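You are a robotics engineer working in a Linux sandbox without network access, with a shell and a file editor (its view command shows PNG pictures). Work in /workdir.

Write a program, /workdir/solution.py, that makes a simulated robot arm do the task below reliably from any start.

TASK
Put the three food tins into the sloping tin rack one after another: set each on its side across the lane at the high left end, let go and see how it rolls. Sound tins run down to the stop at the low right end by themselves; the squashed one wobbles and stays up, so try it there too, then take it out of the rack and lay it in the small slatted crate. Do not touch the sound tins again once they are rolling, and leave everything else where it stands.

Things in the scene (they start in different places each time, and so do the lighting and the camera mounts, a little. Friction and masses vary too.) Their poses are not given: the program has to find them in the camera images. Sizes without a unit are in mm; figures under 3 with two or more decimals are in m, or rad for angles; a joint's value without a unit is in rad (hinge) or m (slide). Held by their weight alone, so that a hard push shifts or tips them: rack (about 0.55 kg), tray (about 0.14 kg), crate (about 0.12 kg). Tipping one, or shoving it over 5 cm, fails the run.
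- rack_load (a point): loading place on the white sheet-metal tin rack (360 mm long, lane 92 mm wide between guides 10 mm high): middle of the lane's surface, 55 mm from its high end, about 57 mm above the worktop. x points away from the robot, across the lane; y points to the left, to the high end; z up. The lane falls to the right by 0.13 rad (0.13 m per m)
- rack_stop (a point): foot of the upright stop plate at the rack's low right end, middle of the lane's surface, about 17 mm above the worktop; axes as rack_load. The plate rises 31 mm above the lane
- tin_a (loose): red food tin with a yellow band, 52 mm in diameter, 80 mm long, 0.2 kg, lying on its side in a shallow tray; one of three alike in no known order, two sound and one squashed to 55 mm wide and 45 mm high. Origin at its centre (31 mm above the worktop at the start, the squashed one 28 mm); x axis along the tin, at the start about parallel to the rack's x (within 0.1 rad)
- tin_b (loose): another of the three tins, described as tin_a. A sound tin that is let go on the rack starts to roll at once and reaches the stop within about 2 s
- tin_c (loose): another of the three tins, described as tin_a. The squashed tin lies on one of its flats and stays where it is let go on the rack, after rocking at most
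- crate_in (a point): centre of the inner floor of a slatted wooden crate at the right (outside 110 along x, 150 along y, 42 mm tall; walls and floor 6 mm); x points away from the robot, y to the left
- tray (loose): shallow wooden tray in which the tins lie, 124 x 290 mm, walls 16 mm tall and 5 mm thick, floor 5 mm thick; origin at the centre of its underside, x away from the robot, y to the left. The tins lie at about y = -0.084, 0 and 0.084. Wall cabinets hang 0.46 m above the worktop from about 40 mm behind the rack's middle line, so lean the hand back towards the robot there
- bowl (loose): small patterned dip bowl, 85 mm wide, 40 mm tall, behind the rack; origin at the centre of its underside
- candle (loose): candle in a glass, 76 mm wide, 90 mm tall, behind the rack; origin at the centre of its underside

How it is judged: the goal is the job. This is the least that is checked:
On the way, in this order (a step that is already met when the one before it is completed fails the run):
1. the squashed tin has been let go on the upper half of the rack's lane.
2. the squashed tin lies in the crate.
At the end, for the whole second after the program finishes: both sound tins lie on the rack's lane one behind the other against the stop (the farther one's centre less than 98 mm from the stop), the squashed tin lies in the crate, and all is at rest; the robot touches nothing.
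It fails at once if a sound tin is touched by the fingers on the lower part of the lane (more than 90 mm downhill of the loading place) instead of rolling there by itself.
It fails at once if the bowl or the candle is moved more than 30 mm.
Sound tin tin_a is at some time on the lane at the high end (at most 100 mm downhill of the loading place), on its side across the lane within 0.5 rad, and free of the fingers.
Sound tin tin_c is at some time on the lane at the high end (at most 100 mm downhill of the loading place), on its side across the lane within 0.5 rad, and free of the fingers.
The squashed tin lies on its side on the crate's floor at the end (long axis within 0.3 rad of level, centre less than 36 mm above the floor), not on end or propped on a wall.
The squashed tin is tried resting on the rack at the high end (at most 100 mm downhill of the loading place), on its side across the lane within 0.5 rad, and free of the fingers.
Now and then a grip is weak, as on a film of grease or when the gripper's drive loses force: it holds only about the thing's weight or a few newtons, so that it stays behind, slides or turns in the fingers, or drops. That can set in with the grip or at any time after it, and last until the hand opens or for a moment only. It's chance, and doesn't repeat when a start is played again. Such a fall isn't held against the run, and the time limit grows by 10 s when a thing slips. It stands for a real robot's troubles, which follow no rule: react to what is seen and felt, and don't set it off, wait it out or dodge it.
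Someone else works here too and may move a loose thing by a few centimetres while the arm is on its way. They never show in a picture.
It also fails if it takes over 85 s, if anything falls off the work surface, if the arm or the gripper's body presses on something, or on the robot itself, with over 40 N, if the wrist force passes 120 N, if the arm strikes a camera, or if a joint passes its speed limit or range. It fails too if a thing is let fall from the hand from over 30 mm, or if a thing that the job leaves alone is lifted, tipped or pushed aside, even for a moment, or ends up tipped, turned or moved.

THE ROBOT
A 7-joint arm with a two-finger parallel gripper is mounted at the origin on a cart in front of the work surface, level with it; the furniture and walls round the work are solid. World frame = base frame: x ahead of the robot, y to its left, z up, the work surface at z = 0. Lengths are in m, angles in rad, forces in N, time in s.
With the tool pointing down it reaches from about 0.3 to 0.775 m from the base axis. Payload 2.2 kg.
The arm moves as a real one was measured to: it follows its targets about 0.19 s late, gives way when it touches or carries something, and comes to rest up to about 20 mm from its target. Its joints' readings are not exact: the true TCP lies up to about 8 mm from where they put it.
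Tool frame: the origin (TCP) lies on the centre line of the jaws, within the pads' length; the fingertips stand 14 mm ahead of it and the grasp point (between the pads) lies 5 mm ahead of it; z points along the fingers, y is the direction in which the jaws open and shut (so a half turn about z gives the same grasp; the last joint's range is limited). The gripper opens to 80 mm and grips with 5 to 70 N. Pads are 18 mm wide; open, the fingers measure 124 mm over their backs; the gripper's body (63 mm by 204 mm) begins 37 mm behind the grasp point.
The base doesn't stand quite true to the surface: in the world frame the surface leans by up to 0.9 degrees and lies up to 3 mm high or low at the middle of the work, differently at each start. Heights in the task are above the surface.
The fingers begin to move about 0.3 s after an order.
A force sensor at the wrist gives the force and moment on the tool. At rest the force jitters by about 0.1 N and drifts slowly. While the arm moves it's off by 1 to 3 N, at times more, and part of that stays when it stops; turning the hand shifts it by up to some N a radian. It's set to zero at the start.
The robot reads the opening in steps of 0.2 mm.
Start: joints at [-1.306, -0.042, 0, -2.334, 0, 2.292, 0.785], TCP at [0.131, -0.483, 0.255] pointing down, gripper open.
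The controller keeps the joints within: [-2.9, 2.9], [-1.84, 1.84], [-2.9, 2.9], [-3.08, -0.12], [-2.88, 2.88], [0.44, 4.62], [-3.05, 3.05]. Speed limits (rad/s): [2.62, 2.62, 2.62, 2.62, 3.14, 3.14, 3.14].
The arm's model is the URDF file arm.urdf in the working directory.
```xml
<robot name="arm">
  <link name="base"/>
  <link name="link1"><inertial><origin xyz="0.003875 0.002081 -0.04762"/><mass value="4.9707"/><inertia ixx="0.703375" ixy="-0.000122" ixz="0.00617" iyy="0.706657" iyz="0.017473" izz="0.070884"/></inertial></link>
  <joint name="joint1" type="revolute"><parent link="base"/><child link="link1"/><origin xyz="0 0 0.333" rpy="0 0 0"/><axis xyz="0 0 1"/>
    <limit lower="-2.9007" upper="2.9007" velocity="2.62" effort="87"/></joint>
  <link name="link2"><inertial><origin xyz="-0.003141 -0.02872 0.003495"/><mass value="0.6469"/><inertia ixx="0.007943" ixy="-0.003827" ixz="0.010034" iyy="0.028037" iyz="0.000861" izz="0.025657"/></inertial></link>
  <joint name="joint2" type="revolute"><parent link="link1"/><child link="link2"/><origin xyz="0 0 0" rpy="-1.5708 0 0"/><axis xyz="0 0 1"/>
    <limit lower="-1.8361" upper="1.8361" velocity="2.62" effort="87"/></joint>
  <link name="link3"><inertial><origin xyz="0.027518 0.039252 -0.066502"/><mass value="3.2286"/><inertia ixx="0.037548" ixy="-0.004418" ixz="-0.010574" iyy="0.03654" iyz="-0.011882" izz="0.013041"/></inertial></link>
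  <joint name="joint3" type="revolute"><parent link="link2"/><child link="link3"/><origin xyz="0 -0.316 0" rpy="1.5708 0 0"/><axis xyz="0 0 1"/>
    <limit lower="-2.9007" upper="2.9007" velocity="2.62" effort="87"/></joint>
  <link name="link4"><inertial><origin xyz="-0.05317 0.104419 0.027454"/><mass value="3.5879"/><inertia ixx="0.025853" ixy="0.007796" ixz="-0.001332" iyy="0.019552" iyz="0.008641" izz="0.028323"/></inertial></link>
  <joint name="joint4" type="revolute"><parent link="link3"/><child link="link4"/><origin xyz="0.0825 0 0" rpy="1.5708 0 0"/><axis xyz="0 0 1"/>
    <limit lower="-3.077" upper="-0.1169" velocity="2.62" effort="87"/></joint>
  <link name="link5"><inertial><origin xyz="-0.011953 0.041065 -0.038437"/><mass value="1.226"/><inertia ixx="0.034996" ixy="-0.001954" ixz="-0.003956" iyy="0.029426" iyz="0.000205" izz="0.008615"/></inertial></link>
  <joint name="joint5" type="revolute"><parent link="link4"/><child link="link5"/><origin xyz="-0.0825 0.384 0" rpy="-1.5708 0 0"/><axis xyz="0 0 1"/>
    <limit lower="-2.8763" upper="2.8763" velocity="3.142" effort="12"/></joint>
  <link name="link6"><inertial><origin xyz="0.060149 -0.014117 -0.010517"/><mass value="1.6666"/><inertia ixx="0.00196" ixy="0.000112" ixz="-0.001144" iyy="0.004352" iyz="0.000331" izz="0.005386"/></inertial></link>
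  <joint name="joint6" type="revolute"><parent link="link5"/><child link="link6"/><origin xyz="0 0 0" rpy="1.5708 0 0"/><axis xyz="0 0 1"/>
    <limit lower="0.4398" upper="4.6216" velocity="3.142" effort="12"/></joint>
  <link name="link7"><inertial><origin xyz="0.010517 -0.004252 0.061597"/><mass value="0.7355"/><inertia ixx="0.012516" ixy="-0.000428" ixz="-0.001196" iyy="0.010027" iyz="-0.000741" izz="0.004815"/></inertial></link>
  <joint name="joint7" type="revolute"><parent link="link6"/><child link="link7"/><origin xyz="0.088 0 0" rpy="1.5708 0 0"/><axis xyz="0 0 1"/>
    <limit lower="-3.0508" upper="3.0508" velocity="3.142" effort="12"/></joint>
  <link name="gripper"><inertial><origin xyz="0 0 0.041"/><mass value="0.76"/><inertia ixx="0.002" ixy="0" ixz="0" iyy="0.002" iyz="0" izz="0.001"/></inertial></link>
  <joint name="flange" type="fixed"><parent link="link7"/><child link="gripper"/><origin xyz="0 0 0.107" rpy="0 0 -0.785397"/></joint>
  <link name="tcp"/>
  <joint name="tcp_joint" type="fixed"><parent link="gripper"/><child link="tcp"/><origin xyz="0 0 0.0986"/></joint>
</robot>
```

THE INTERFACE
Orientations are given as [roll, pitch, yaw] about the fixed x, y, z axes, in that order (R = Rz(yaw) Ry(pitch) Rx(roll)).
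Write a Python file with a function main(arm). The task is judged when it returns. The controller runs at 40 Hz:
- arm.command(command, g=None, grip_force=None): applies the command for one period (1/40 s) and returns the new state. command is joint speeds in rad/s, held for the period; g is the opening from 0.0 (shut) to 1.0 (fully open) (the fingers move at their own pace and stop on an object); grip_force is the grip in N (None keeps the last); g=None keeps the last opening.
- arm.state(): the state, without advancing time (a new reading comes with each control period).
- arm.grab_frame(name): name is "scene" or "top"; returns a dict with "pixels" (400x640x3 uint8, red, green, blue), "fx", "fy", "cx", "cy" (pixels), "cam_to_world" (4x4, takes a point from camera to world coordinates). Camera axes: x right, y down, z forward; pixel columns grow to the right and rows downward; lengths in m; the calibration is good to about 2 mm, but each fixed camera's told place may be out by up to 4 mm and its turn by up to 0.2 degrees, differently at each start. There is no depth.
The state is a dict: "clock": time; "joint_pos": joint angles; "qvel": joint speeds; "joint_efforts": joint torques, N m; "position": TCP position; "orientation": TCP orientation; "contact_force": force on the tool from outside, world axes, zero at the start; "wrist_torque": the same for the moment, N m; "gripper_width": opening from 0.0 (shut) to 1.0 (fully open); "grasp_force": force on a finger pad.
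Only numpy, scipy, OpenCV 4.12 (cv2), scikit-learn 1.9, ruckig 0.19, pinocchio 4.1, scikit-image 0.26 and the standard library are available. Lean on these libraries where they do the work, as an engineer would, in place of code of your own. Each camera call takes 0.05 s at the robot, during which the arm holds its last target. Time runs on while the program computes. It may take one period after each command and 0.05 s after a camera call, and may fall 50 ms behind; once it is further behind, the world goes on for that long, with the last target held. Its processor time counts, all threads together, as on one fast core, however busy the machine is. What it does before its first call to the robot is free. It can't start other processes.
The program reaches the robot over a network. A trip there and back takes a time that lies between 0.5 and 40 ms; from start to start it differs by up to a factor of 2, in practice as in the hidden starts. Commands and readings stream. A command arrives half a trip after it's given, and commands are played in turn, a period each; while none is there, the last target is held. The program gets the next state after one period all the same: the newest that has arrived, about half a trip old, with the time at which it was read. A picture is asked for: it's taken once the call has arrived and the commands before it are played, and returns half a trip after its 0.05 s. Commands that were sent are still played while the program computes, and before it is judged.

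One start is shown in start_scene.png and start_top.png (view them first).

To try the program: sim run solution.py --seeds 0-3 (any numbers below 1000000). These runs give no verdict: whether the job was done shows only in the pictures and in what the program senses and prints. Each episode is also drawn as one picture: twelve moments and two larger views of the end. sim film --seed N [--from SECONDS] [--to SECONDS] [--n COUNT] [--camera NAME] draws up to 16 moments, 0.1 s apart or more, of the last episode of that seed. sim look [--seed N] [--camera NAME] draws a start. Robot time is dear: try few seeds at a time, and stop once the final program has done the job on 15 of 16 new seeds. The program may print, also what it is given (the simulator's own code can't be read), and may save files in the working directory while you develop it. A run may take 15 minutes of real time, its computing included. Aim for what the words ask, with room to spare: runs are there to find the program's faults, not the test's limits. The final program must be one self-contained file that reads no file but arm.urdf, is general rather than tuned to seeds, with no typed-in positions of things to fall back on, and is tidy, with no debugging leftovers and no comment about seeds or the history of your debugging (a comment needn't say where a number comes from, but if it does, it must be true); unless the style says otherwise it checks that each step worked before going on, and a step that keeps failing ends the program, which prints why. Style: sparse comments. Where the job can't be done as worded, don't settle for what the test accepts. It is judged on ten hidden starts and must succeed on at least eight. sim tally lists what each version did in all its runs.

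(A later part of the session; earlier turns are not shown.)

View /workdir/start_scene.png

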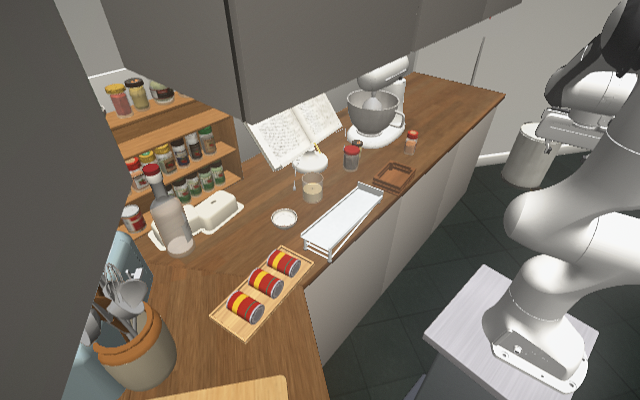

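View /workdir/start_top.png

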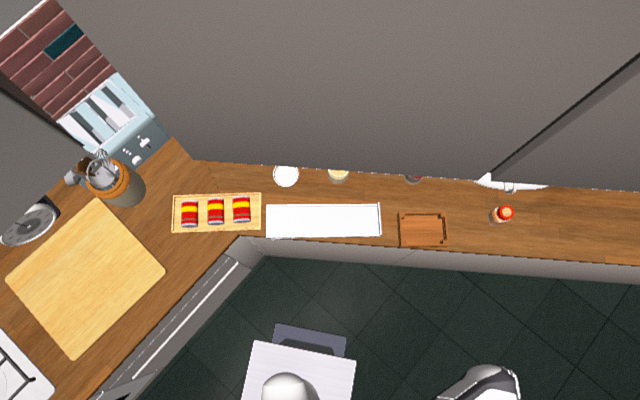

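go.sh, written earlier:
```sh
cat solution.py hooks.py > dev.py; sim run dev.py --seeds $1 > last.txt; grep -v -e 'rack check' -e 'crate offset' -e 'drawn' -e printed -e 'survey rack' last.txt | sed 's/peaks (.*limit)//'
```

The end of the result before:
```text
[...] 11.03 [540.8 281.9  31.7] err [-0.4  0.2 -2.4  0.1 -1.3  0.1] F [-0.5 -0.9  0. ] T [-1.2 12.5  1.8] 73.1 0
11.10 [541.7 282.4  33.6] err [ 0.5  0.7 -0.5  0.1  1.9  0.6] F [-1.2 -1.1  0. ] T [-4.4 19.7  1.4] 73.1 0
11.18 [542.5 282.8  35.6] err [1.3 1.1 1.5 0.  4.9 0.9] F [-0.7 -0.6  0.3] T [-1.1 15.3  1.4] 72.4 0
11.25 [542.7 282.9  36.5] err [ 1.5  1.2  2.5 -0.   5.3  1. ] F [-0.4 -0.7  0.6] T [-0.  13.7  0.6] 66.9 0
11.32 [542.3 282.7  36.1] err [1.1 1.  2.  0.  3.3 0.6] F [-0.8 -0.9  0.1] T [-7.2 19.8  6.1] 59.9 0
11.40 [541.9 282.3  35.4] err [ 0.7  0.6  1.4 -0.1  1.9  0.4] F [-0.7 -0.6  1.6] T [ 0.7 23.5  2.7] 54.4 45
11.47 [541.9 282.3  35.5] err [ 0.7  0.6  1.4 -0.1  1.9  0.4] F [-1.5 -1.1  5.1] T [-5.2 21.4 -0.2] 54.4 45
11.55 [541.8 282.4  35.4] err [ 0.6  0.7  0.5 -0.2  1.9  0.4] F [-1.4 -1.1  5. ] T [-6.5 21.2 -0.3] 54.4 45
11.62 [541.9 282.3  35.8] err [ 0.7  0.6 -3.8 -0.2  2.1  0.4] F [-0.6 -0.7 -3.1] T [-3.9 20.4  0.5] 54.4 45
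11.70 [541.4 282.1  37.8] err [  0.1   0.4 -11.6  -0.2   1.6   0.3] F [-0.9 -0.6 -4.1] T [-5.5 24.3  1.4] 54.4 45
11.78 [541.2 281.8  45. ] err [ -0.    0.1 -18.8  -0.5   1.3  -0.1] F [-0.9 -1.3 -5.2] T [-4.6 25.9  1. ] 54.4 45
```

```bash
cd /workdir && cat -n solution.py
```

```bash
cd /workdir && sim tally; cat go.sh; cat lg.py; cat ends.py
```

```text
     1	"""Try three tins on the sloping rack and lay the one that does not roll in the crate.
     2	
     3	A hand pose is [x, y, z, yaw, lean, roll] of the grasp point. Positive lean takes the wrist
     4	back towards the robot; positive roll raises the left end of the gripper's body.
     5	"""
     6	from collections import Counter
     7	from dataclasses import dataclass, replace
     8	
     9	import cv2
    10	import numpy as np
    11	import pinocchio as pin
    12	from scipy.optimize import least_squares, linear_sum_assignment
    13	from scipy.special import expit
    14	
    15	DT = 1 / 40
    16	UP = np.array([0.0, 0.0, 1.0])
    17	
    18	SLOPE = 0.13
    19	LOAD_HEIGHT = 0.057
    20	LANE_UP, LANE_DOWN = 0.055, 0.305
    21	LANE_HALF, RACK_HALF = 0.046, 0.0515
    22	GUIDE_HEIGHT, STOP_HEIGHT = 0.010, 0.031
    23	HIGH_END = 0.07
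    24	CRATE_HALF = np.array([0.055, 0.075])
    25	CRATE_HEIGHT, CRATE_WALL = 0.042, 0.006
    26	TRAY_FLOOR = 0.005
    27	
    28	TIN_HALF = 0.040
    29	ROUND, SQUASHED = np.array([0.026, 0.026]), np.array([0.0275, 0.0225])
    30	ROUND_LABEL, SQUASHED_LABEL = np.array([0.0253, 0.0248]), np.array([0.0272, 0.0223])
    31	RED_BANDS = ((-0.0354, -0.0245), (-0.0195, 0.0027), (0.0218, 0.0354))
    32	
    33	GRASP_POINT = 0.005
    34	FINGERTIP, FINGER_THICKNESS = 0.009, 0.013
    35	PALM, BODY_HALF = 0.037, np.array([0.0315, 0.102])
    36	# What of the hand can hide a tin: the body, and the finger nearer the oblique camera.
    37	HAND_BOXES = np.array([[(-0.024, -0.102, PALM), (0.024, 0.102, 0.13)],
    38	                       [(-0.013, 0.022, -0.012), (0.013, 0.058, PALM)]])
    39	FULL_OPENING = 0.080
    40	GRIP_FORCE = 45.0
    41	SQUASHED_GRIP = 0.0528
    42	LEAN = 0.10
    43	CARRY_HEIGHT = 0.120
    44	MAX_TRIES = 5
    45	
    46	# Joint servo model: stiffness and damping per joint and at the tool, and dry friction.
    47	JOINT_K, TOOL_K = np.array([46, 28, 39, 24, 64, 47, 18.0]), np.repeat([305, 17.0], 3)
    48	JOINT_D, TOOL_D = np.array([6, 5.2, 2.4, 5.3, 6.7, 4.4, 2]), np.repeat([31, 2.6], 3)
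    49	FRICTION = np.array([0.76, 1.05, 0.61, 0.87, 1.28, 1.30, 0.63])
    50	DELAY_STEPS = 4
    51	
    52	
    53	class GiveUp(Exception):
    54	    """The job cannot go on."""
    55	
    56	
    57	class Retry(Exception):
    58	    """A step went wrong; look again and repeat it."""
    59	
    60	
    61	def rot(yaw=0.0, pitch=0.0, roll=0.0):
    62	    return pin.rpy.rpyToMatrix(float(roll), float(pitch), float(yaw))
    63	
    64	
    65	def half_turn(angle):
    66	    return (angle + np.pi / 2) % np.pi - np.pi / 2
    67	
    68	
    69	def hand_axes(pose):
    70	    """Hand axes with z pointing from the fingers to the wrist."""
    71	    return rot(pose[3], -pose[4], pose[5])
    72	
    73	
    74	def at_height(pose, z):
    75	    return np.r_[pose[:2], z, pose[3:]]
    76	
    77	
    78	@dataclass
    79	class Rack:
    80	    """place is the loading place on the lane."""
    81	    place: np.ndarray
    82	    yaw: float
    83	    slope = SLOPE
    84	
    85	    def world(self, p):
    86	        return self.place + np.asarray(p) @ rot(self.yaw, 0, SLOPE).T
    87	
    88	    def local(self, p):
    89	        return (p - self.place) @ rot(self.yaw, 0, SLOPE)
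    90	
    91	    def covers(self, p):
    92	        x, y, _ = self.local(p)
    93	        return abs(x) < RACK_HALF and -LANE_DOWN < y < LANE_UP
    94	
    95	    def outline(self):
    96	        h = LANE_HALF
    97	        lines = [((s * h, LANE_UP, GUIDE_HEIGHT), (s * h, -LANE_DOWN, GUIDE_HEIGHT)) for s in (-1, 1)]
    98	        lines += [((-h, LANE_UP, 0), (h, LANE_UP, 0)),
    99	                  ((-h, -LANE_DOWN, STOP_HEIGHT), (h, -LANE_DOWN, STOP_HEIGHT))]
   100	        return self.world(np.vstack([np.linspace(a, b, 60) for a, b in lines]))
   101	
   102	
   103	@dataclass
   104	class Crate:
   105	    """place is the middle of the inner floor."""
   106	    place: np.ndarray
   107	    yaw: float
   108	    slope = 0.0
   109	
   110	    def local(self, p):
   111	        return (p - self.place) @ rot(self.yaw)
   112	
   113	    def covers(self, p):
   114	        return bool(np.all(np.abs(self.local(p)[:2]) < CRATE_HALF))
   115	
   116	    def holds(self, tin):
   117	        corners = np.array([[x, y, 0] for x in (-TIN_HALF, TIN_HALF) for y in (-0.015, 0.015)])
   118	        inside = np.abs(self.local(tin.centre + corners @ rot(tin.yaw).T)[:, :2])
   119	        return bool(np.all(inside < CRATE_HALF - CRATE_WALL + 0.003))
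   120	
   121	    def outline(self):
   122	        corners = np.array([[1, 1], [1, -1], [-1, -1], [-1, 1], [1, 1]]) * CRATE_HALF
   123	        rim = np.vstack([np.linspace(a, b, 20) for a, b in zip(corners, corners[1:])])
   124	        return self.place + np.c_[rim, np.full(len(rim), CRATE_HEIGHT - CRATE_WALL)] @ rot(self.yaw).T
   125	
   126	
   127	@dataclass
   128	class Tin:
   129	    centre: np.ndarray
   130	    yaw: float
   131	    pitch: float = 0.0
   132	    roll: float = 0.0
   133	    squash: float = 0.0
   134	    misfit: float = 0.0
   135	
   136	    @property
   137	    def axes(self):
   138	        return rot(self.yaw, self.pitch, self.roll)
   139	
   140	    @property
   141	    def squashed(self):
   142	        return self.squash > 0.35
   143	
   144	    @property
   145	    def radii(self):
   146	        return SQUASHED if self.squashed else ROUND
   147	
   148	    def adjusted(self, d):
   149	        """Moved along, across and up, turned in yaw and pitch, and squashed by d."""
   150	        return replace(self, centre=self.centre + rot(self.yaw) @ d[:3], yaw=self.yaw + d[3],
   151	                       pitch=self.pitch + d[4], squash=self.squash + d[5])
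   152	
   153	    def outline(self):
   154	        x, a = np.meshgrid(np.linspace(-TIN_HALF, TIN_HALF, 9), np.linspace(0, np.pi, 9))
   155	        points = np.stack([x, self.radii[0] * np.cos(a), self.radii[1] * np.sin(a)], -1)
   156	        return self.centre + points.reshape(-1, 3) @ self.axes.T
   157	
   158	
   159	class View:
   160	    """One picture, its camera, and the arm as it stood in it."""
   161	
   162	    def __init__(self, frame, shift, hand, limbs):
   163	        pose = np.asarray(frame["cam_to_world"], float)
   164	        self.R, self.eye = pose[:3, :3], pose[:3, 3] + shift
   165	        self.f = np.array([frame["fx"], frame["fy"]])
   166	        self.c = np.array([frame["cx"], frame["cy"]])
   167	        self.hand, self.limbs = hand, limbs
   168	        self.rgb = np.asarray(frame["pixels"], np.float32)
   169	        # R - 2G + B is about zero on wood, white and grey alike; the local peak removes shading.
   170	        red = self.rgb @ np.float32([1, -2, 1]) - 12
   171	        self.red = np.clip(red / np.maximum(0.9 * cv2.dilate(red, np.ones((3, 3))), 50), 0, 1)
   172	
   173	    def project(self, points):
   174	        p = (points - self.eye) @ self.R
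   175	        return p[..., :2] / p[..., 2:] * self.f + self.c
   176	
   177	    def rays(self, uv):
   178	        return np.c_[(uv - self.c) / self.f, np.ones(len(uv))] @ self.R.T
   179	
   180	    def on_plane(self, uv, z):
   181	        d = self.rays(uv)
   182	        return self.eye + d * ((z - self.eye[2]) / d[:, 2:])
   183	
   184	    def sample(self, image, points):
   185	        uv = self.project(points).astype(np.float32)
   186	        return cv2.remap(image, uv[..., 0], uv[..., 1], cv2.INTER_LINEAR)
   187	
   188	    def hidden(self, rays):
   189	        """Which rays meet the gripper or the arm."""
   190	        d = rays / np.linalg.norm(rays, axis=1, keepdims=True)
   191	        hit = np.zeros(len(d), bool)
   192	        for centre, radius in self.limbs:
   193	            c = centre - self.eye
   194	            hit |= c @ c - (d @ c) ** 2 < radius ** 2
   195	        axes = hand_axes(self.hand)
   196	        o, d = (self.eye - self.hand[:3]) @ axes, d @ axes + 1e-12
   197	        for low, high in HAND_BOXES:
   198	            a, b = (low - o) / d, (high - o) / d
   199	            hit |= np.minimum(a, b).max(1) < np.maximum(a, b).min(1)
   200	        return hit
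   201	
   202	
   203	def edge_points(view, image, points, normals, reach):
   204	    """The first steep fall of the image met on crossing each projected edge point outwards."""
   205	    uv = view.project(points)
   206	    n = (view.project(points + 0.001 * np.cross(normals, UP)) - uv)[:, ::-1] * [1, -1]
   207	    n *= np.sign(np.sum(n * (view.project(points + 0.001 * normals) - uv), 1))[:, None]
   208	    n /= np.linalg.norm(n, axis=1, keepdims=True)
   209	    s = np.arange(-reach, reach + 0.01, 0.25)
   210	    line = (uv[:, None] + s[:, None] * n[:, None]).astype(np.float32)
   211	    profile = cv2.remap(image, line[..., 0], line[..., 1], cv2.INTER_LINEAR)
   212	    fall, s = np.maximum(profile[:, :-4] - profile[:, 4:], 0), s[2:-2]
   213	    first = s[(fall >= 0.55 * fall.max(1, keepdims=True)).argmax(1)] + 0.5
   214	    w = fall ** 2 * (np.abs(s - first[:, None]) <= 1.25) + 1e-9
   215	    return uv + (w @ s / w.sum(1))[:, None] * n, n, fall.max(1) > 15
   216	
   217	
   218	def fit_rack(view, guess, from_above):
   219	    """Refine the rack on its edges; the oblique camera keeps the guess's yaw."""
   220	    h = RACK_HALF
   221	    edges = [((h, 0.04, GUIDE_HEIGHT), (h, -0.2, GUIDE_HEIGHT), (1, 0, 0)),
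   222	             ((-h, 0.01, -0.005), (-h, -0.2 if from_above else -0.07, -0.005), (-1, 0, 0)),
   223	             ((-0.03, LANE_UP, -0.003), (0.03, LANE_UP, -0.003), (0, 1, 0))]
   224	    points = np.vstack([np.linspace(a, b, 30) for a, b, _ in edges])
   225	    normals = np.repeat([n for _, _, n in edges], 30, 0) @ rot(guess.yaw).T
   226	    image = view.rgb[..., 2] - (0 if from_above else view.rgb[..., 0])
   227	
   228	    def rack(x):
   229	        return Rack(np.r_[x[:2], guess.place[2]], x[2] if from_above else guess.yaw)
   230	
   231	    x = np.r_[guess.place[:2], guess.yaw][:3 if from_above else 2]
   232	    for reach in (7, 3):
   233	        uv, n, found = edge_points(view, image, rack(x).world(points), normals, reach)
   234	        visible = ~view.hidden(view.rays(uv))
   235	        found &= visible
   236	        fit = least_squares(lambda y: np.sum((uv - view.project(rack(y).world(points))) * n, 1) * found,
   237	                            x, loss="cauchy", f_scale=0.4, x_scale=0.001)
   238	        x = fit.x
   239	    far, near, end = ((np.abs(fit.fun) < 0.7) & found).reshape(len(edges), -1).sum(1)
   240	    agree = far + near + end > 0.6 * visible.sum()
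   241	    return rack(x) if agree and far + near > 15 and end > 10 else None
   242	
   243	
   244	def find_rack(top, worktop):
   245	    grey = top.rgb.min(2) * (np.ptp(top.rgb, axis=2) < 45)
   246	    grey = cv2.morphologyEx(grey, cv2.MORPH_OPEN, np.ones((5, 5)))
   247	    masks = [np.uint8(grey > level) for level in (200, 165, 130)]
   248	    for contour in (c for m in masks for c in cv2.findContours(m, cv2.RETR_EXTERNAL, cv2.CHAIN_APPROX_SIMPLE)[0]):
   249	        p = top.on_plane(contour[:, 0].astype(float), worktop + LOAD_HEIGHT)[:, :2]
   250	        centre, size, angle = cv2.minAreaRect(p.astype(np.float32))
   251	        if 0.2 < max(size) < 0.39 and 0.08 < min(size) < 0.125:
   252	            yaw = half_turn(2 * np.radians(angle)) / 2
   253	            load = np.r_[centre, worktop + LOAD_HEIGHT] + rot(yaw)[:, 1] * (max(size) / 2 - LANE_UP)
   254	            rack = fit_rack(top, Rack(load, yaw), True)
   255	            if rack:
   256	                return rack
   257	    return None
   258	
   259	
   260	def find_crate(view, rack, worktop, yaws):
   261	    """Match the crate's rim, a warmer brown than its surroundings, beyond the rack's stop."""
   262	    step = 0.00125
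   263	    origin = np.r_[rack.world([0, -LANE_DOWN, 0])[:2], worktop + CRATE_HEIGHT]
   264	    X, Y = np.meshgrid(np.arange(-0.14, 0.14, step), np.arange(-0.29, 0.02, step), indexing="ij")
   265	    warmth = np.log(np.maximum(view.rgb[..., 0] - 0.5 * view.rgb[..., 2], 20))
   266	    nx, ny = np.rint(CRATE_HALF / step).astype(int) + 3
   267	    x, y = np.mgrid[-nx:nx + 1, -ny:ny + 1] * step
   268	    depth = np.minimum(CRATE_HALF[0] - np.abs(x), CRATE_HALF[1] - np.abs(y))
   269	    rim, outside = (depth > 0.0005) & (depth < CRATE_WALL - 0.0005), depth < -0.0005
   270	    kernel = (rim / rim.sum() - outside / outside.sum()).astype(np.float32)
   271	    best, crate = 0.12, None
   272	    for yaw in yaws:
   273	        grid = origin + np.stack([X, Y, 0 * X], -1) @ rot(yaw).T
   274	        plan = view.sample(warmth, grid)
   275	        usual = np.median(plan[::4, ::4])
   276	        score = cv2.matchTemplate(np.clip(plan, usual - 0.15, usual + 0.3), kernel, cv2.TM_CCORR)
   277	        i, j = np.unravel_index(score.argmax(), score.shape)
   278	        if score[i, j] > best:
   279	            best, crate = score[i, j], Crate(grid[i + nx, j + ny] - (CRATE_HEIGHT - CRATE_WALL) * UP, yaw)
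   280	    return crate
   281	
   282	
   283	def spot_tins(top, rack, z):
   284	    """Pixel and yaw of up to three tin labels anywhere on the worktop around the rack."""
   285	    step, n = 0.003, 17
   286	    X, Y = np.meshgrid(np.arange(-0.4, 0.25, step), np.arange(-0.7, 0.6, step), indexing="ij")
   287	    grid = np.stack([X + rack.place[0], Y + rack.place[1], 0 * X + z], -1)
   288	    plan = top.sample(top.red, grid)
   289	    x, y = np.mgrid[-n:n + 1, -n:n + 1] * step
   290	    yaws = np.linspace(-np.pi, np.pi, 32, endpoint=False)
   291	    scores = []
   292	    for yaw in yaws:
   293	        along, across = x * np.cos(yaw) + y * np.sin(yaw), np.abs(y * np.cos(yaw) - x * np.sin(yaw))
   294	        red = sum((along > a) & (along < b) for a, b in RED_BANDS) * (across < ROUND[0])
   295	        kernel = (2.0 * red - 1) * ((np.abs(along) < TIN_HALF) & (across < ROUND[0] + 0.006)) / red.sum()
   296	        scores.append(cv2.matchTemplate(plan, kernel.astype(np.float32), cv2.TM_CCORR))
   297	    scores = np.array(scores)
   298	    score, grid = scores.max(0), grid[n:-n, n:-n]
   299	    spots = []
   300	    while len(spots) < 3 and score.max() > 0.5:
   301	        i, j = np.unravel_index(score.argmax(), score.shape)
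   302	        spots.append((top.project(grid[i, j]), yaws[scores[:, i, j].argmax()]))
   303	        score[np.linalg.norm(grid - grid[i, j], axis=-1) < 0.043] = 0
   304	    return spots
   305	
   306	
   307	def draw_label(eye, rays, tin, blur, bands=RED_BANDS, grow=0.0):
   308	    """How much of the label's red each ray meets."""
   309	    radii, axes = ROUND_LABEL + tin.squash * (SQUASHED_LABEL - ROUND_LABEL) + grow, tin.axes
   310	    scale = np.r_[1, 1 / radii]
   311	    o, d = (eye - tin.centre) @ axes * scale, rays @ axes * scale
   312	    dd = d[:, 1] ** 2 + d[:, 2] ** 2
   313	    t = -(d[:, 1:] @ o[1:]) / dd
   314	    miss2 = np.maximum(o[1:] @ o[1:] - t * t * dd, 0)
< truncated lines 315-568 >
...  else:
   569	            raise GiveUp("the lane could not be felt")
   570	        robot.opening = FULL_OPENING
   571	        self.worktop = height - touch[2]
   572	        for point in (self.rack.place, self.crate.place, *self.shift.values()):
   573	            point[2] += self.worktop
   574	
   575	    def locate_tin(self, top, scene, pixel, yaw, squash):
   576	        """Fit a spotted tin; its squash is estimated as well when given as None."""
   577	        def centre(support):
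   578	            return top.on_plane(pixel[None], support + 0.046)[0] - 0.022 * UP
   579	
   580	        free = float(squash is None)
   581	        tin = Tin(centre(self.worktop + TRAY_FLOOR), yaw, squash=0.4 if free else squash)
   582	        if self.rack.covers(tin.centre):
   583	            lane = self.rack.world(self.rack.local(tin.centre) * [1, 1, 0])[2]
   584	            tin = replace(tin, centre=centre(lane), roll=SLOPE * np.cos(yaw - self.rack.yaw))
   585	        tin = fit_tin([top], tin, [0.01, 0.01, 0, 0.2, 0, 0.3 * free])
   586	        if self.crate.holds(tin) or (self.on_lower_lane(tin) and not squash):
   587	            return tin
   588	        spread = [0.01, 0.01, 0.01, 0.2, 0.15, 0.7 * free]
   589	        best = fit_tin([top, scene], tin, spread)
   590	        sight = (top.eye - tin.centre) / (top.eye - tin.centre)[2]
   591	        for rise in (0.015, 0.03, 0.045):
   592	            if best.misfit > 0.08:
   593	                other = fit_tin([top, scene], replace(tin, centre=tin.centre + rise * sight), spread)
   594	                best = min(best, other, key=lambda t: t.misfit)
   595	        return best if abs(best.pitch) > 0.06 else replace(best, pitch=0.0)
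   596	
   597	    def survey(self):
   598	        """Stand back, wait until the tins are still, and find everything."""
   599	        robot = self.robot
   600	        robot.go(self.raised(robot.pose), self.park_pose())
   601	        top = self.look("top")
   602	        for _ in range(20):
   603	            robot.wait(0.2)
   604	            before, top = top, self.look("top")
   605	            if np.count_nonzero(cv2.blur(np.abs(top.red - before.red), (2, 2)) > 0.4) < 8:
   606	                break
   607	        scene = self.look("scene")
   608	        self.locate_rack_and_crate(top)
   609	        spots = spot_tins(top, self.rack, self.worktop + 0.06)
   610	        if len(spots) < 3:
   611	            raise Retry(f"only {len(spots)} of the tins can be seen")
   612	        if self.tins:
   613	            cost = [[np.sum((top.project(tin.centre) - pixel) ** 2) * (i != self.handled) for pixel, _ in spots]
   614	                    for i, tin in enumerate(self.tins)]
   615	            spots = [spots[j] for j in linear_sum_assignment(cost)[1]]
   616	        self.tins = [self.locate_tin(top, scene, *spot, None if self.wide is None else float(i == self.wide))
   617	                     for i, spot in enumerate(spots)]
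   618	        if self.over_tray is None:
   619	            self.over_tray = self.raised(np.r_[np.mean([t.centre for t in self.tins], 0), self.rack.yaw, LEAN, 0])
   620	
   621	    def on_lower_lane(self, tin):
   622	        return self.rack.covers(tin.centre) and self.rack.local(tin.centre)[1] < -HIGH_END
   623	
   624	    def seated(self, tin):
   625	        """Whether the tin lies across the lane, down between the guides, at the high end."""
   626	        x, y, z = self.rack.local(tin.centre)
   627	        return (abs(x) < 0.013 and -HIGH_END < y < LANE_UP and z < tin.radii[1] + 0.004
   628	                and abs(half_turn(tin.yaw - self.rack.yaw)) < 0.3)
   629	
   630	    def plan_grasp(self, i):
   631	        """The hand's pose for tin i, the room under the gripper's body, and the gap beside the tin."""
   632	        tin = self.tins[i]
   633	        others = np.vstack([t.outline() for j, t in enumerate(self.tins) if j != i])
   634	        obstacles = np.vstack([others, self.rack.outline(), self.crate.outline()])
   635	        yaw = self.rack.yaw + half_turn(tin.yaw - self.rack.yaw)
   636	        sense = np.cos(yaw - tin.yaw)
   637	        lean = np.clip(LEAN - sense * tin.pitch, -0.1, 0.45)
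   638	        options = []
   639	        for roll in np.arange(-0.24, 0.241, 0.02):
   640	            for rise in (0.004,) if tin.squashed else (0.002, 0.004):
   641	                pose = np.r_[tin.centre + rise * UP, yaw, lean, sense * tin.roll + roll]
   642	                p = (obstacles - pose[:3]) @ hand_axes(pose)
   643	                under = np.all(np.abs(p[:, :2]) < BODY_HALF + 0.006, 1)
   644	                room = PALM - p[under, 2].max(initial=0)
   645	                options.append((min(room, 0.008) - 0.01 * abs(roll) - 0.5 * rise, room, pose))
   646	        _, room, pose = max(options, key=lambda option: option[0])
   647	        p = (others - tin.centre) @ rot(yaw)
   648	        return pose, room, np.abs(p[np.abs(p[:, 0]) < 0.02, 1]).min(initial=1) - tin.radii[0]
   649	
   650	    def pick(self, i):
   651	        """Grip tin i; return it as it lies in the hand's axes."""
   652	        robot, tin = self.robot, self.tins[i]
   653	        pose, _, gap = self.plan_grasp(i)
   654	        if self.on_lower_lane(tin):
   655	            to_stop = self.rack.local(tin.centre)[1] + LANE_DOWN - tin.radii[0]
   656	            if min(gap, to_stop) < FINGER_THICKNESS + 0.012:
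   657	                raise GiveUp("the squashed tin has tumbled down the lane to where no finger fits behind it")
   658	            gap = min(gap, to_stop)
   659	        spare = np.clip((gap - FINGER_THICKNESS) / 2, 0.005, 0.009)
   660	        robot.opening = 2 * (tin.radii[0] + spare)
   661	        robot.go(at_height(pose, max(pose[2] + 0.06, self.worktop + CARRY_HEIGHT) + 0.01))
   662	        scene = self.look("scene")
   663	        if not self.crate.covers(tin.centre) and not scene.hidden(tin.centre[None] - scene.eye)[0]:
   664	            again = fit_tin([scene], tin, [0.01, 0.01, 0, 0.1, 0, 0])
   665	            if np.linalg.norm(again.centre - tin.centre) > 0.005 or again.misfit > tin.misfit + 0.25:
   666	                raise Retry("the tin is no longer where it was seen")
   667	        self.handled, self.grasp = i, pose
   668	        if not (robot.move(at_height(pose, pose[2] + 0.038), guard=8)
   669	                and robot.move(at_height(pose, pose[2] + 0.008), speed=0.08, guard=6)):
   670	            raise Retry("the hand met something above the tin")
   671	        touch = robot.feel_down(pose[2])
   672	        if touch is not None:
   673	            # A fingertip on the tray's wall still leaves the pads beside the tin's widest part.
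   674	            if touch > tin.centre[2] + 0.009:
   675	                raise Retry("the hand met something above the tin")
   676	            robot.go(at_height(pose, touch + 0.001))
   677	        robot.set_fingers(0.0)
   678	        if not 0.048 < robot.width < 0.0558 or robot.state["grasp_force"] < 0.5 * GRIP_FORCE:
   679	            raise Retry("the grip did not take")
   680	        robot.held_width = robot.width
   681	        if robot.width > SQUASHED_GRIP:
   682	            self.wide = i
   683	        elif self.wide == i:
   684	            self.wide = None
   685	        hand = robot.measured()
   686	        axes = hand_axes(hand)
   687	        roll, pitch, yaw = pin.rpy.matrixToRpy(axes.T @ tin.axes)
   688	        return replace(tin, centre=(tin.centre - hand[:3]) @ axes * [1, 0, 1],
   689	                       yaw=yaw - half_turn(yaw), pitch=pitch, roll=roll, squash=float(i == self.wide))
   690	
   691	    def inspect(self, scene, held):
   692	        """Correct the tin's place in the hand from the end of it that the oblique camera sees."""
   693	        axes = hand_axes(scene.hand)
   694	        roll, pitch, yaw = pin.rpy.matrixToRpy(axes @ held.axes)
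   695	        guess = replace(held, centre=scene.hand[:3] + axes @ held.centre, yaw=yaw, pitch=pitch, roll=roll)
   696	        spread = [0.01, 0.004, 0.0015, 0, 0.1, 0]
   697	        seen = fit_tin([scene], guess, spread)
   698	        if abs(seen.pitch - guess.pitch) < 0.05:
   699	            seen = fit_tin([scene], guess, [0.01, 0.004, 0.0012, 0, 0, 0])
   700	        if seen.misfit > 0.08:
   701	            fits = [fit_tin([scene], guess.adjusted(np.array([along, 0, 0, 0, pitch, 0])), spread)
   702	                    for along in (-0.012, 0, 0.012) for pitch in (-0.2, 0, 0.2)]
   703	            best = min(fits, key=lambda t: t.misfit)
   704	            if best.misfit < 0.6 * seen.misfit:
   705	                seen = best
   706	        if seen.misfit > 0.22:
   707	            raise Retry("the tin does not lie in the hand as it was gripped")
   708	        _, pitch, _ = pin.rpy.matrixToRpy(axes.T @ seen.axes)
   709	        return replace(held, centre=(seen.centre - scene.hand[:3]) @ axes * [1, 0, 1], pitch=pitch)
   710	
   711	    def set_down(self, pose):
   712	        """Lower the tin until it bears; return how far above the pose that is."""
   713	        robot = self.robot
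   714	        if robot.move(at_height(pose, pose[2] + 0.015), speed=0.11, guard=5):
   715	            robot.settle()
   716	            if robot.feel_down(pose[2] - 0.02) is None:
   717	                raise Retry("nothing bears the tin where it should be set down")
   718	        return robot.pose[2] - pose[2]
   719	
   720	    def let_go(self):
   721	        robot = self.robot
   722	        robot.set_fingers(robot.width + 0.014)
   723	        robot.go(np.r_[robot.pose[:3] + 0.045 * hand_axes(robot.pose)[:, 2], robot.pose[3:]])
   724	
   725	    def between_guides(self, held):
   726	        """An early touch is a guide, or a tin that has sagged in the fingers: see which."""
   727	        scene = self.look("scene")
   728	        centre = scene.hand[:3] + hand_axes(scene.hand) @ self.inspect(scene, held).centre
   729	        return abs(self.rack.local(centre)[0]) < 0.0045 and self.rack_unmoved(scene)
   730	
   731	    def carry(self, i, goal):
   732	        """Lay tin i on the "rack" or in the "crate"."""
   733	        robot, on_rack = self.robot, goal == "rack"
   734	        held = self.pick(i)
   735	        robot.go(self.raised(at_height(robot.pose, robot.pose[2] + 0.03)), self.over_rack())
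   736	        unmoved = self.rack_unmoved if on_rack else self.crate_unmoved
   737	        sidesteps, confirmed = [0.0, 0.008, -0.008], False
   738	        for attempt in range(MAX_TRIES):
   739	            if attempt:
   740	                robot.go(self.raised(robot.pose), self.over_rack())
   741	            robot.settle()
   742	            held = self.inspect(self.look("scene"), held)
   743	            site = getattr(self, goal)
   744	            pose = pose_to_lay(held, site, sidesteps[0])
   745	            robot.go(self.raised(pose))
   746	            if not confirmed and not unmoved(self.look("scene")):
   747	                print(f"the {goal} seems to have moved")
   748	                robot.go(self.over_tray if on_rack else self.over_rack())
   749	                self.locate_rack_and_crate(self.look("top"))
   750	                confirmed = np.linalg.norm(getattr(self, goal).place - site.place) < 0.003
   751	                continue
   752	            early = self.set_down(pose)
   753	            if early < 0.004 or (early < 0.018 and (not on_rack or self.between_guides(held))):
   754	                return self.let_go()
   755	            print(f"the tin met an edge of the {goal}")
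   756	            if not on_rack:
   757	                sidesteps = sidesteps[1:] + sidesteps[:1]
   758	        raise Retry(f"the tin finds no clear landing in the {goal}")
   759	
   760	    def recover(self):
   761	        """Put back a tin that is still held, and open the hand."""
   762	        robot = self.robot
   763	        if robot.held_width:
   764	            try:
   765	                robot.go(self.raised(robot.pose), self.raised(self.grasp))
   766	                self.set_down(self.grasp)
   767	                self.let_go()
   768	            except Retry as trouble:
   769	                if robot.held_width:
   770	                    raise GiveUp(f"the tin cannot be put back: {trouble}")
   771	        if robot.opening == 0:
   772	            robot.set_fingers(2 * SQUASHED[0] + 0.012)
   773	
   774	    def next_step(self):
   775	        """Choose (tin, goal) from what was last seen; None when no tin is left to move."""
   776	        if self.stayer is None and self.wide is not None and self.seated(self.tins[self.wide]):
   777	            print("this tin stays at the high end: it is the squashed one")
   778	            self.stayer = self.wide
   779	        if self.stayer is not None and not self.crate.holds(self.tins[self.stayer]):
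   780	            return self.stayer, "crate"
   781	        waiting = [i for i, tin in enumerate(self.tins)
   782	                   if i != self.stayer and (i == self.wide or not self.on_lower_lane(tin))]
   783	
   784	        def urgency(i):
   785	            # The likely squashed tin goes early, while no sound tin lies under its way to the crate.
   786	            tin = self.tins[i]
   787	            room = min(self.plan_grasp(i)[1], 0.006)
   788	            return self.rack.covers(tin.centre), self.tries[i, "rack"] < 3, room, tin.squashed, -tin.centre[1]
   789	
   790	        return (max(waiting, key=urgency), "rack") if waiting else None
   791	
   792	    def check_result(self):
   793	        if self.stayer is None:
   794	            raise GiveUp("no tin stayed at the high end")
   795	        for i, tin in enumerate(self.tins):
   796	            if i != self.stayer and self.rack.local(tin.centre)[1] > 0.095 - LANE_DOWN:
   797	                raise GiveUp("a sound tin stopped short on the lane, where it may not be touched")
   798	
   799	    def run(self):
   800	        self.align_cameras()
   801	        self.feel_lane()
   802	        while True:
   803	            step = "survey"
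   804	            try:
   805	                self.survey()
   806	                step = self.next_step()
   807	                if step is None:
   808	                    return self.check_result()
   809	                if self.tries[step] >= MAX_TRIES:
   810	                    raise GiveUp(f"a tin could not be laid in the {step[1]} in {MAX_TRIES} tries")
   811	                self.carry(*step)
   812	            except Retry as trouble:
   813	                if self.tries["survey"] >= MAX_TRIES:
   814	                    raise
   815	                print("trying again:", trouble)
   816	                self.recover()
   817	            self.tries[step] += 1
   818	
   819	
   820	def main(arm):
   821	    try:
   822	        Job(arm).run()
   823	        print("done: two tins at the stop, the squashed one in the crate")
   824	    except (GiveUp, Retry) as reason:
   825	        print("stopped:", reason)
```

```text
version 1, probe.py: 2 runs, on seeds 0-1; peak wrist force 0 N, highest fall 0 mm, largest shift of a thing to be left alone 0 mm
version 2, probe.py: 10 runs, on seeds 2-11; peak wrist force 0 N, highest fall 0 mm, largest shift of a thing to be left alone 0 mm
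version 3, exp.py: 1 runs, on seeds 0; peak wrist force 10 N, highest fall 0 mm, largest shift of a thing to be left alone 0 mm
version 4, dev.py: 1 runs, on seeds 0; peak wrist force 5 N, highest fall 0 mm, largest shift of a thing to be left alone 0 mm
version 5, dev.py: 3 runs, on seeds 1-3; peak wrist force 6 N, highest fall 1 mm, largest shift of a thing to be left alone 0 mm
version 6, dev.py: 3 runs, on seeds 1-3; peak wrist force 6 N, highest fall 0 mm, largest shift of a thing to be left alone 0 mm
version 7, dev.py: 6 runs, on seeds 4-9; peak wrist force 6 N, highest fall 0 mm, largest shift of a thing to be left alone 0 mm
version 8, dev.py: 4 runs, on seeds 4,6-7,9; peak wrist force 20 N, highest fall 57 mm, largest shift of a thing to be left alone 144 mm
version 9, dev.py: 3 runs, on seeds 4-6; peak wrist force 6 N, highest fall 740 mm, largest shift of a thing to be left alone 1 mm
version 10, solution.py: 8 runs, on seeds 100-107; peak wrist force 8 N, highest fall 1 mm, largest shift of a thing to be left alone 6 mm
version 11, dev.py: 1 runs, on seeds 106; peak wrist force 7 N, highest fall 0 mm, largest shift of a thing to be left alone 2 mm
version 12, dev.py: 1 runs, on seeds 106; peak wrist force 6 N, highest fall 0 mm, largest shift of a thing to be left alone 0 mm
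The program as it stands hasn't run.
cat solution.py hooks.py > dev.py; sim run dev.py --seeds $1 > last.txt; grep -v -e 'rack check' -e 'crate offset' -e 'drawn' -e printed -e 'survey rack' last.txt | sed 's/peaks (.*limit)//'
import pickle,sys,numpy as np
np.set_printoptions(precision=1,suppress=True,linewidth=200)
F,L=pickle.load(open(f'data/r{sys.argv[1]}.pkl','rb'))
for r in L[(L[:,0]>float(sys.argv[2]))&(L[:,0]<float(sys.argv[3]))][::int(sys.argv[4])]: print('%5.2f'%r[0],r[7:10]*1000,'err',(r[7:13]-r[1:7])*1000,'F',r[13:16],'T',r[16:19]*100,'%.1f %.0f'%(r[19]*1000,r[20]))
import re,sys,cv2,numpy as np
ims=[]
for s,p in re.findall(r'seed (\d+) drawn, picture: (\S+)',open(sys.argv[1]).read()):
    im=cv2.imread(p)[675:]; a=cv2.resize(im[170:320,110:520],None,fx=1.4,fy=1.4,interpolation=cv2.INTER_CUBIC); b=cv2.resize(im[150:360,760:1060],None,fx=1,fy=1)
    cv2.putText(a,s,(5,20),0,.7,(255,255,0),2); ims.append(np.hstack([a,b]))
cv2.imwrite('pics/ends.png',np.vstack([np.hstack(ims[i:i+2]) for i in range(0,len(ims),2)]))
```

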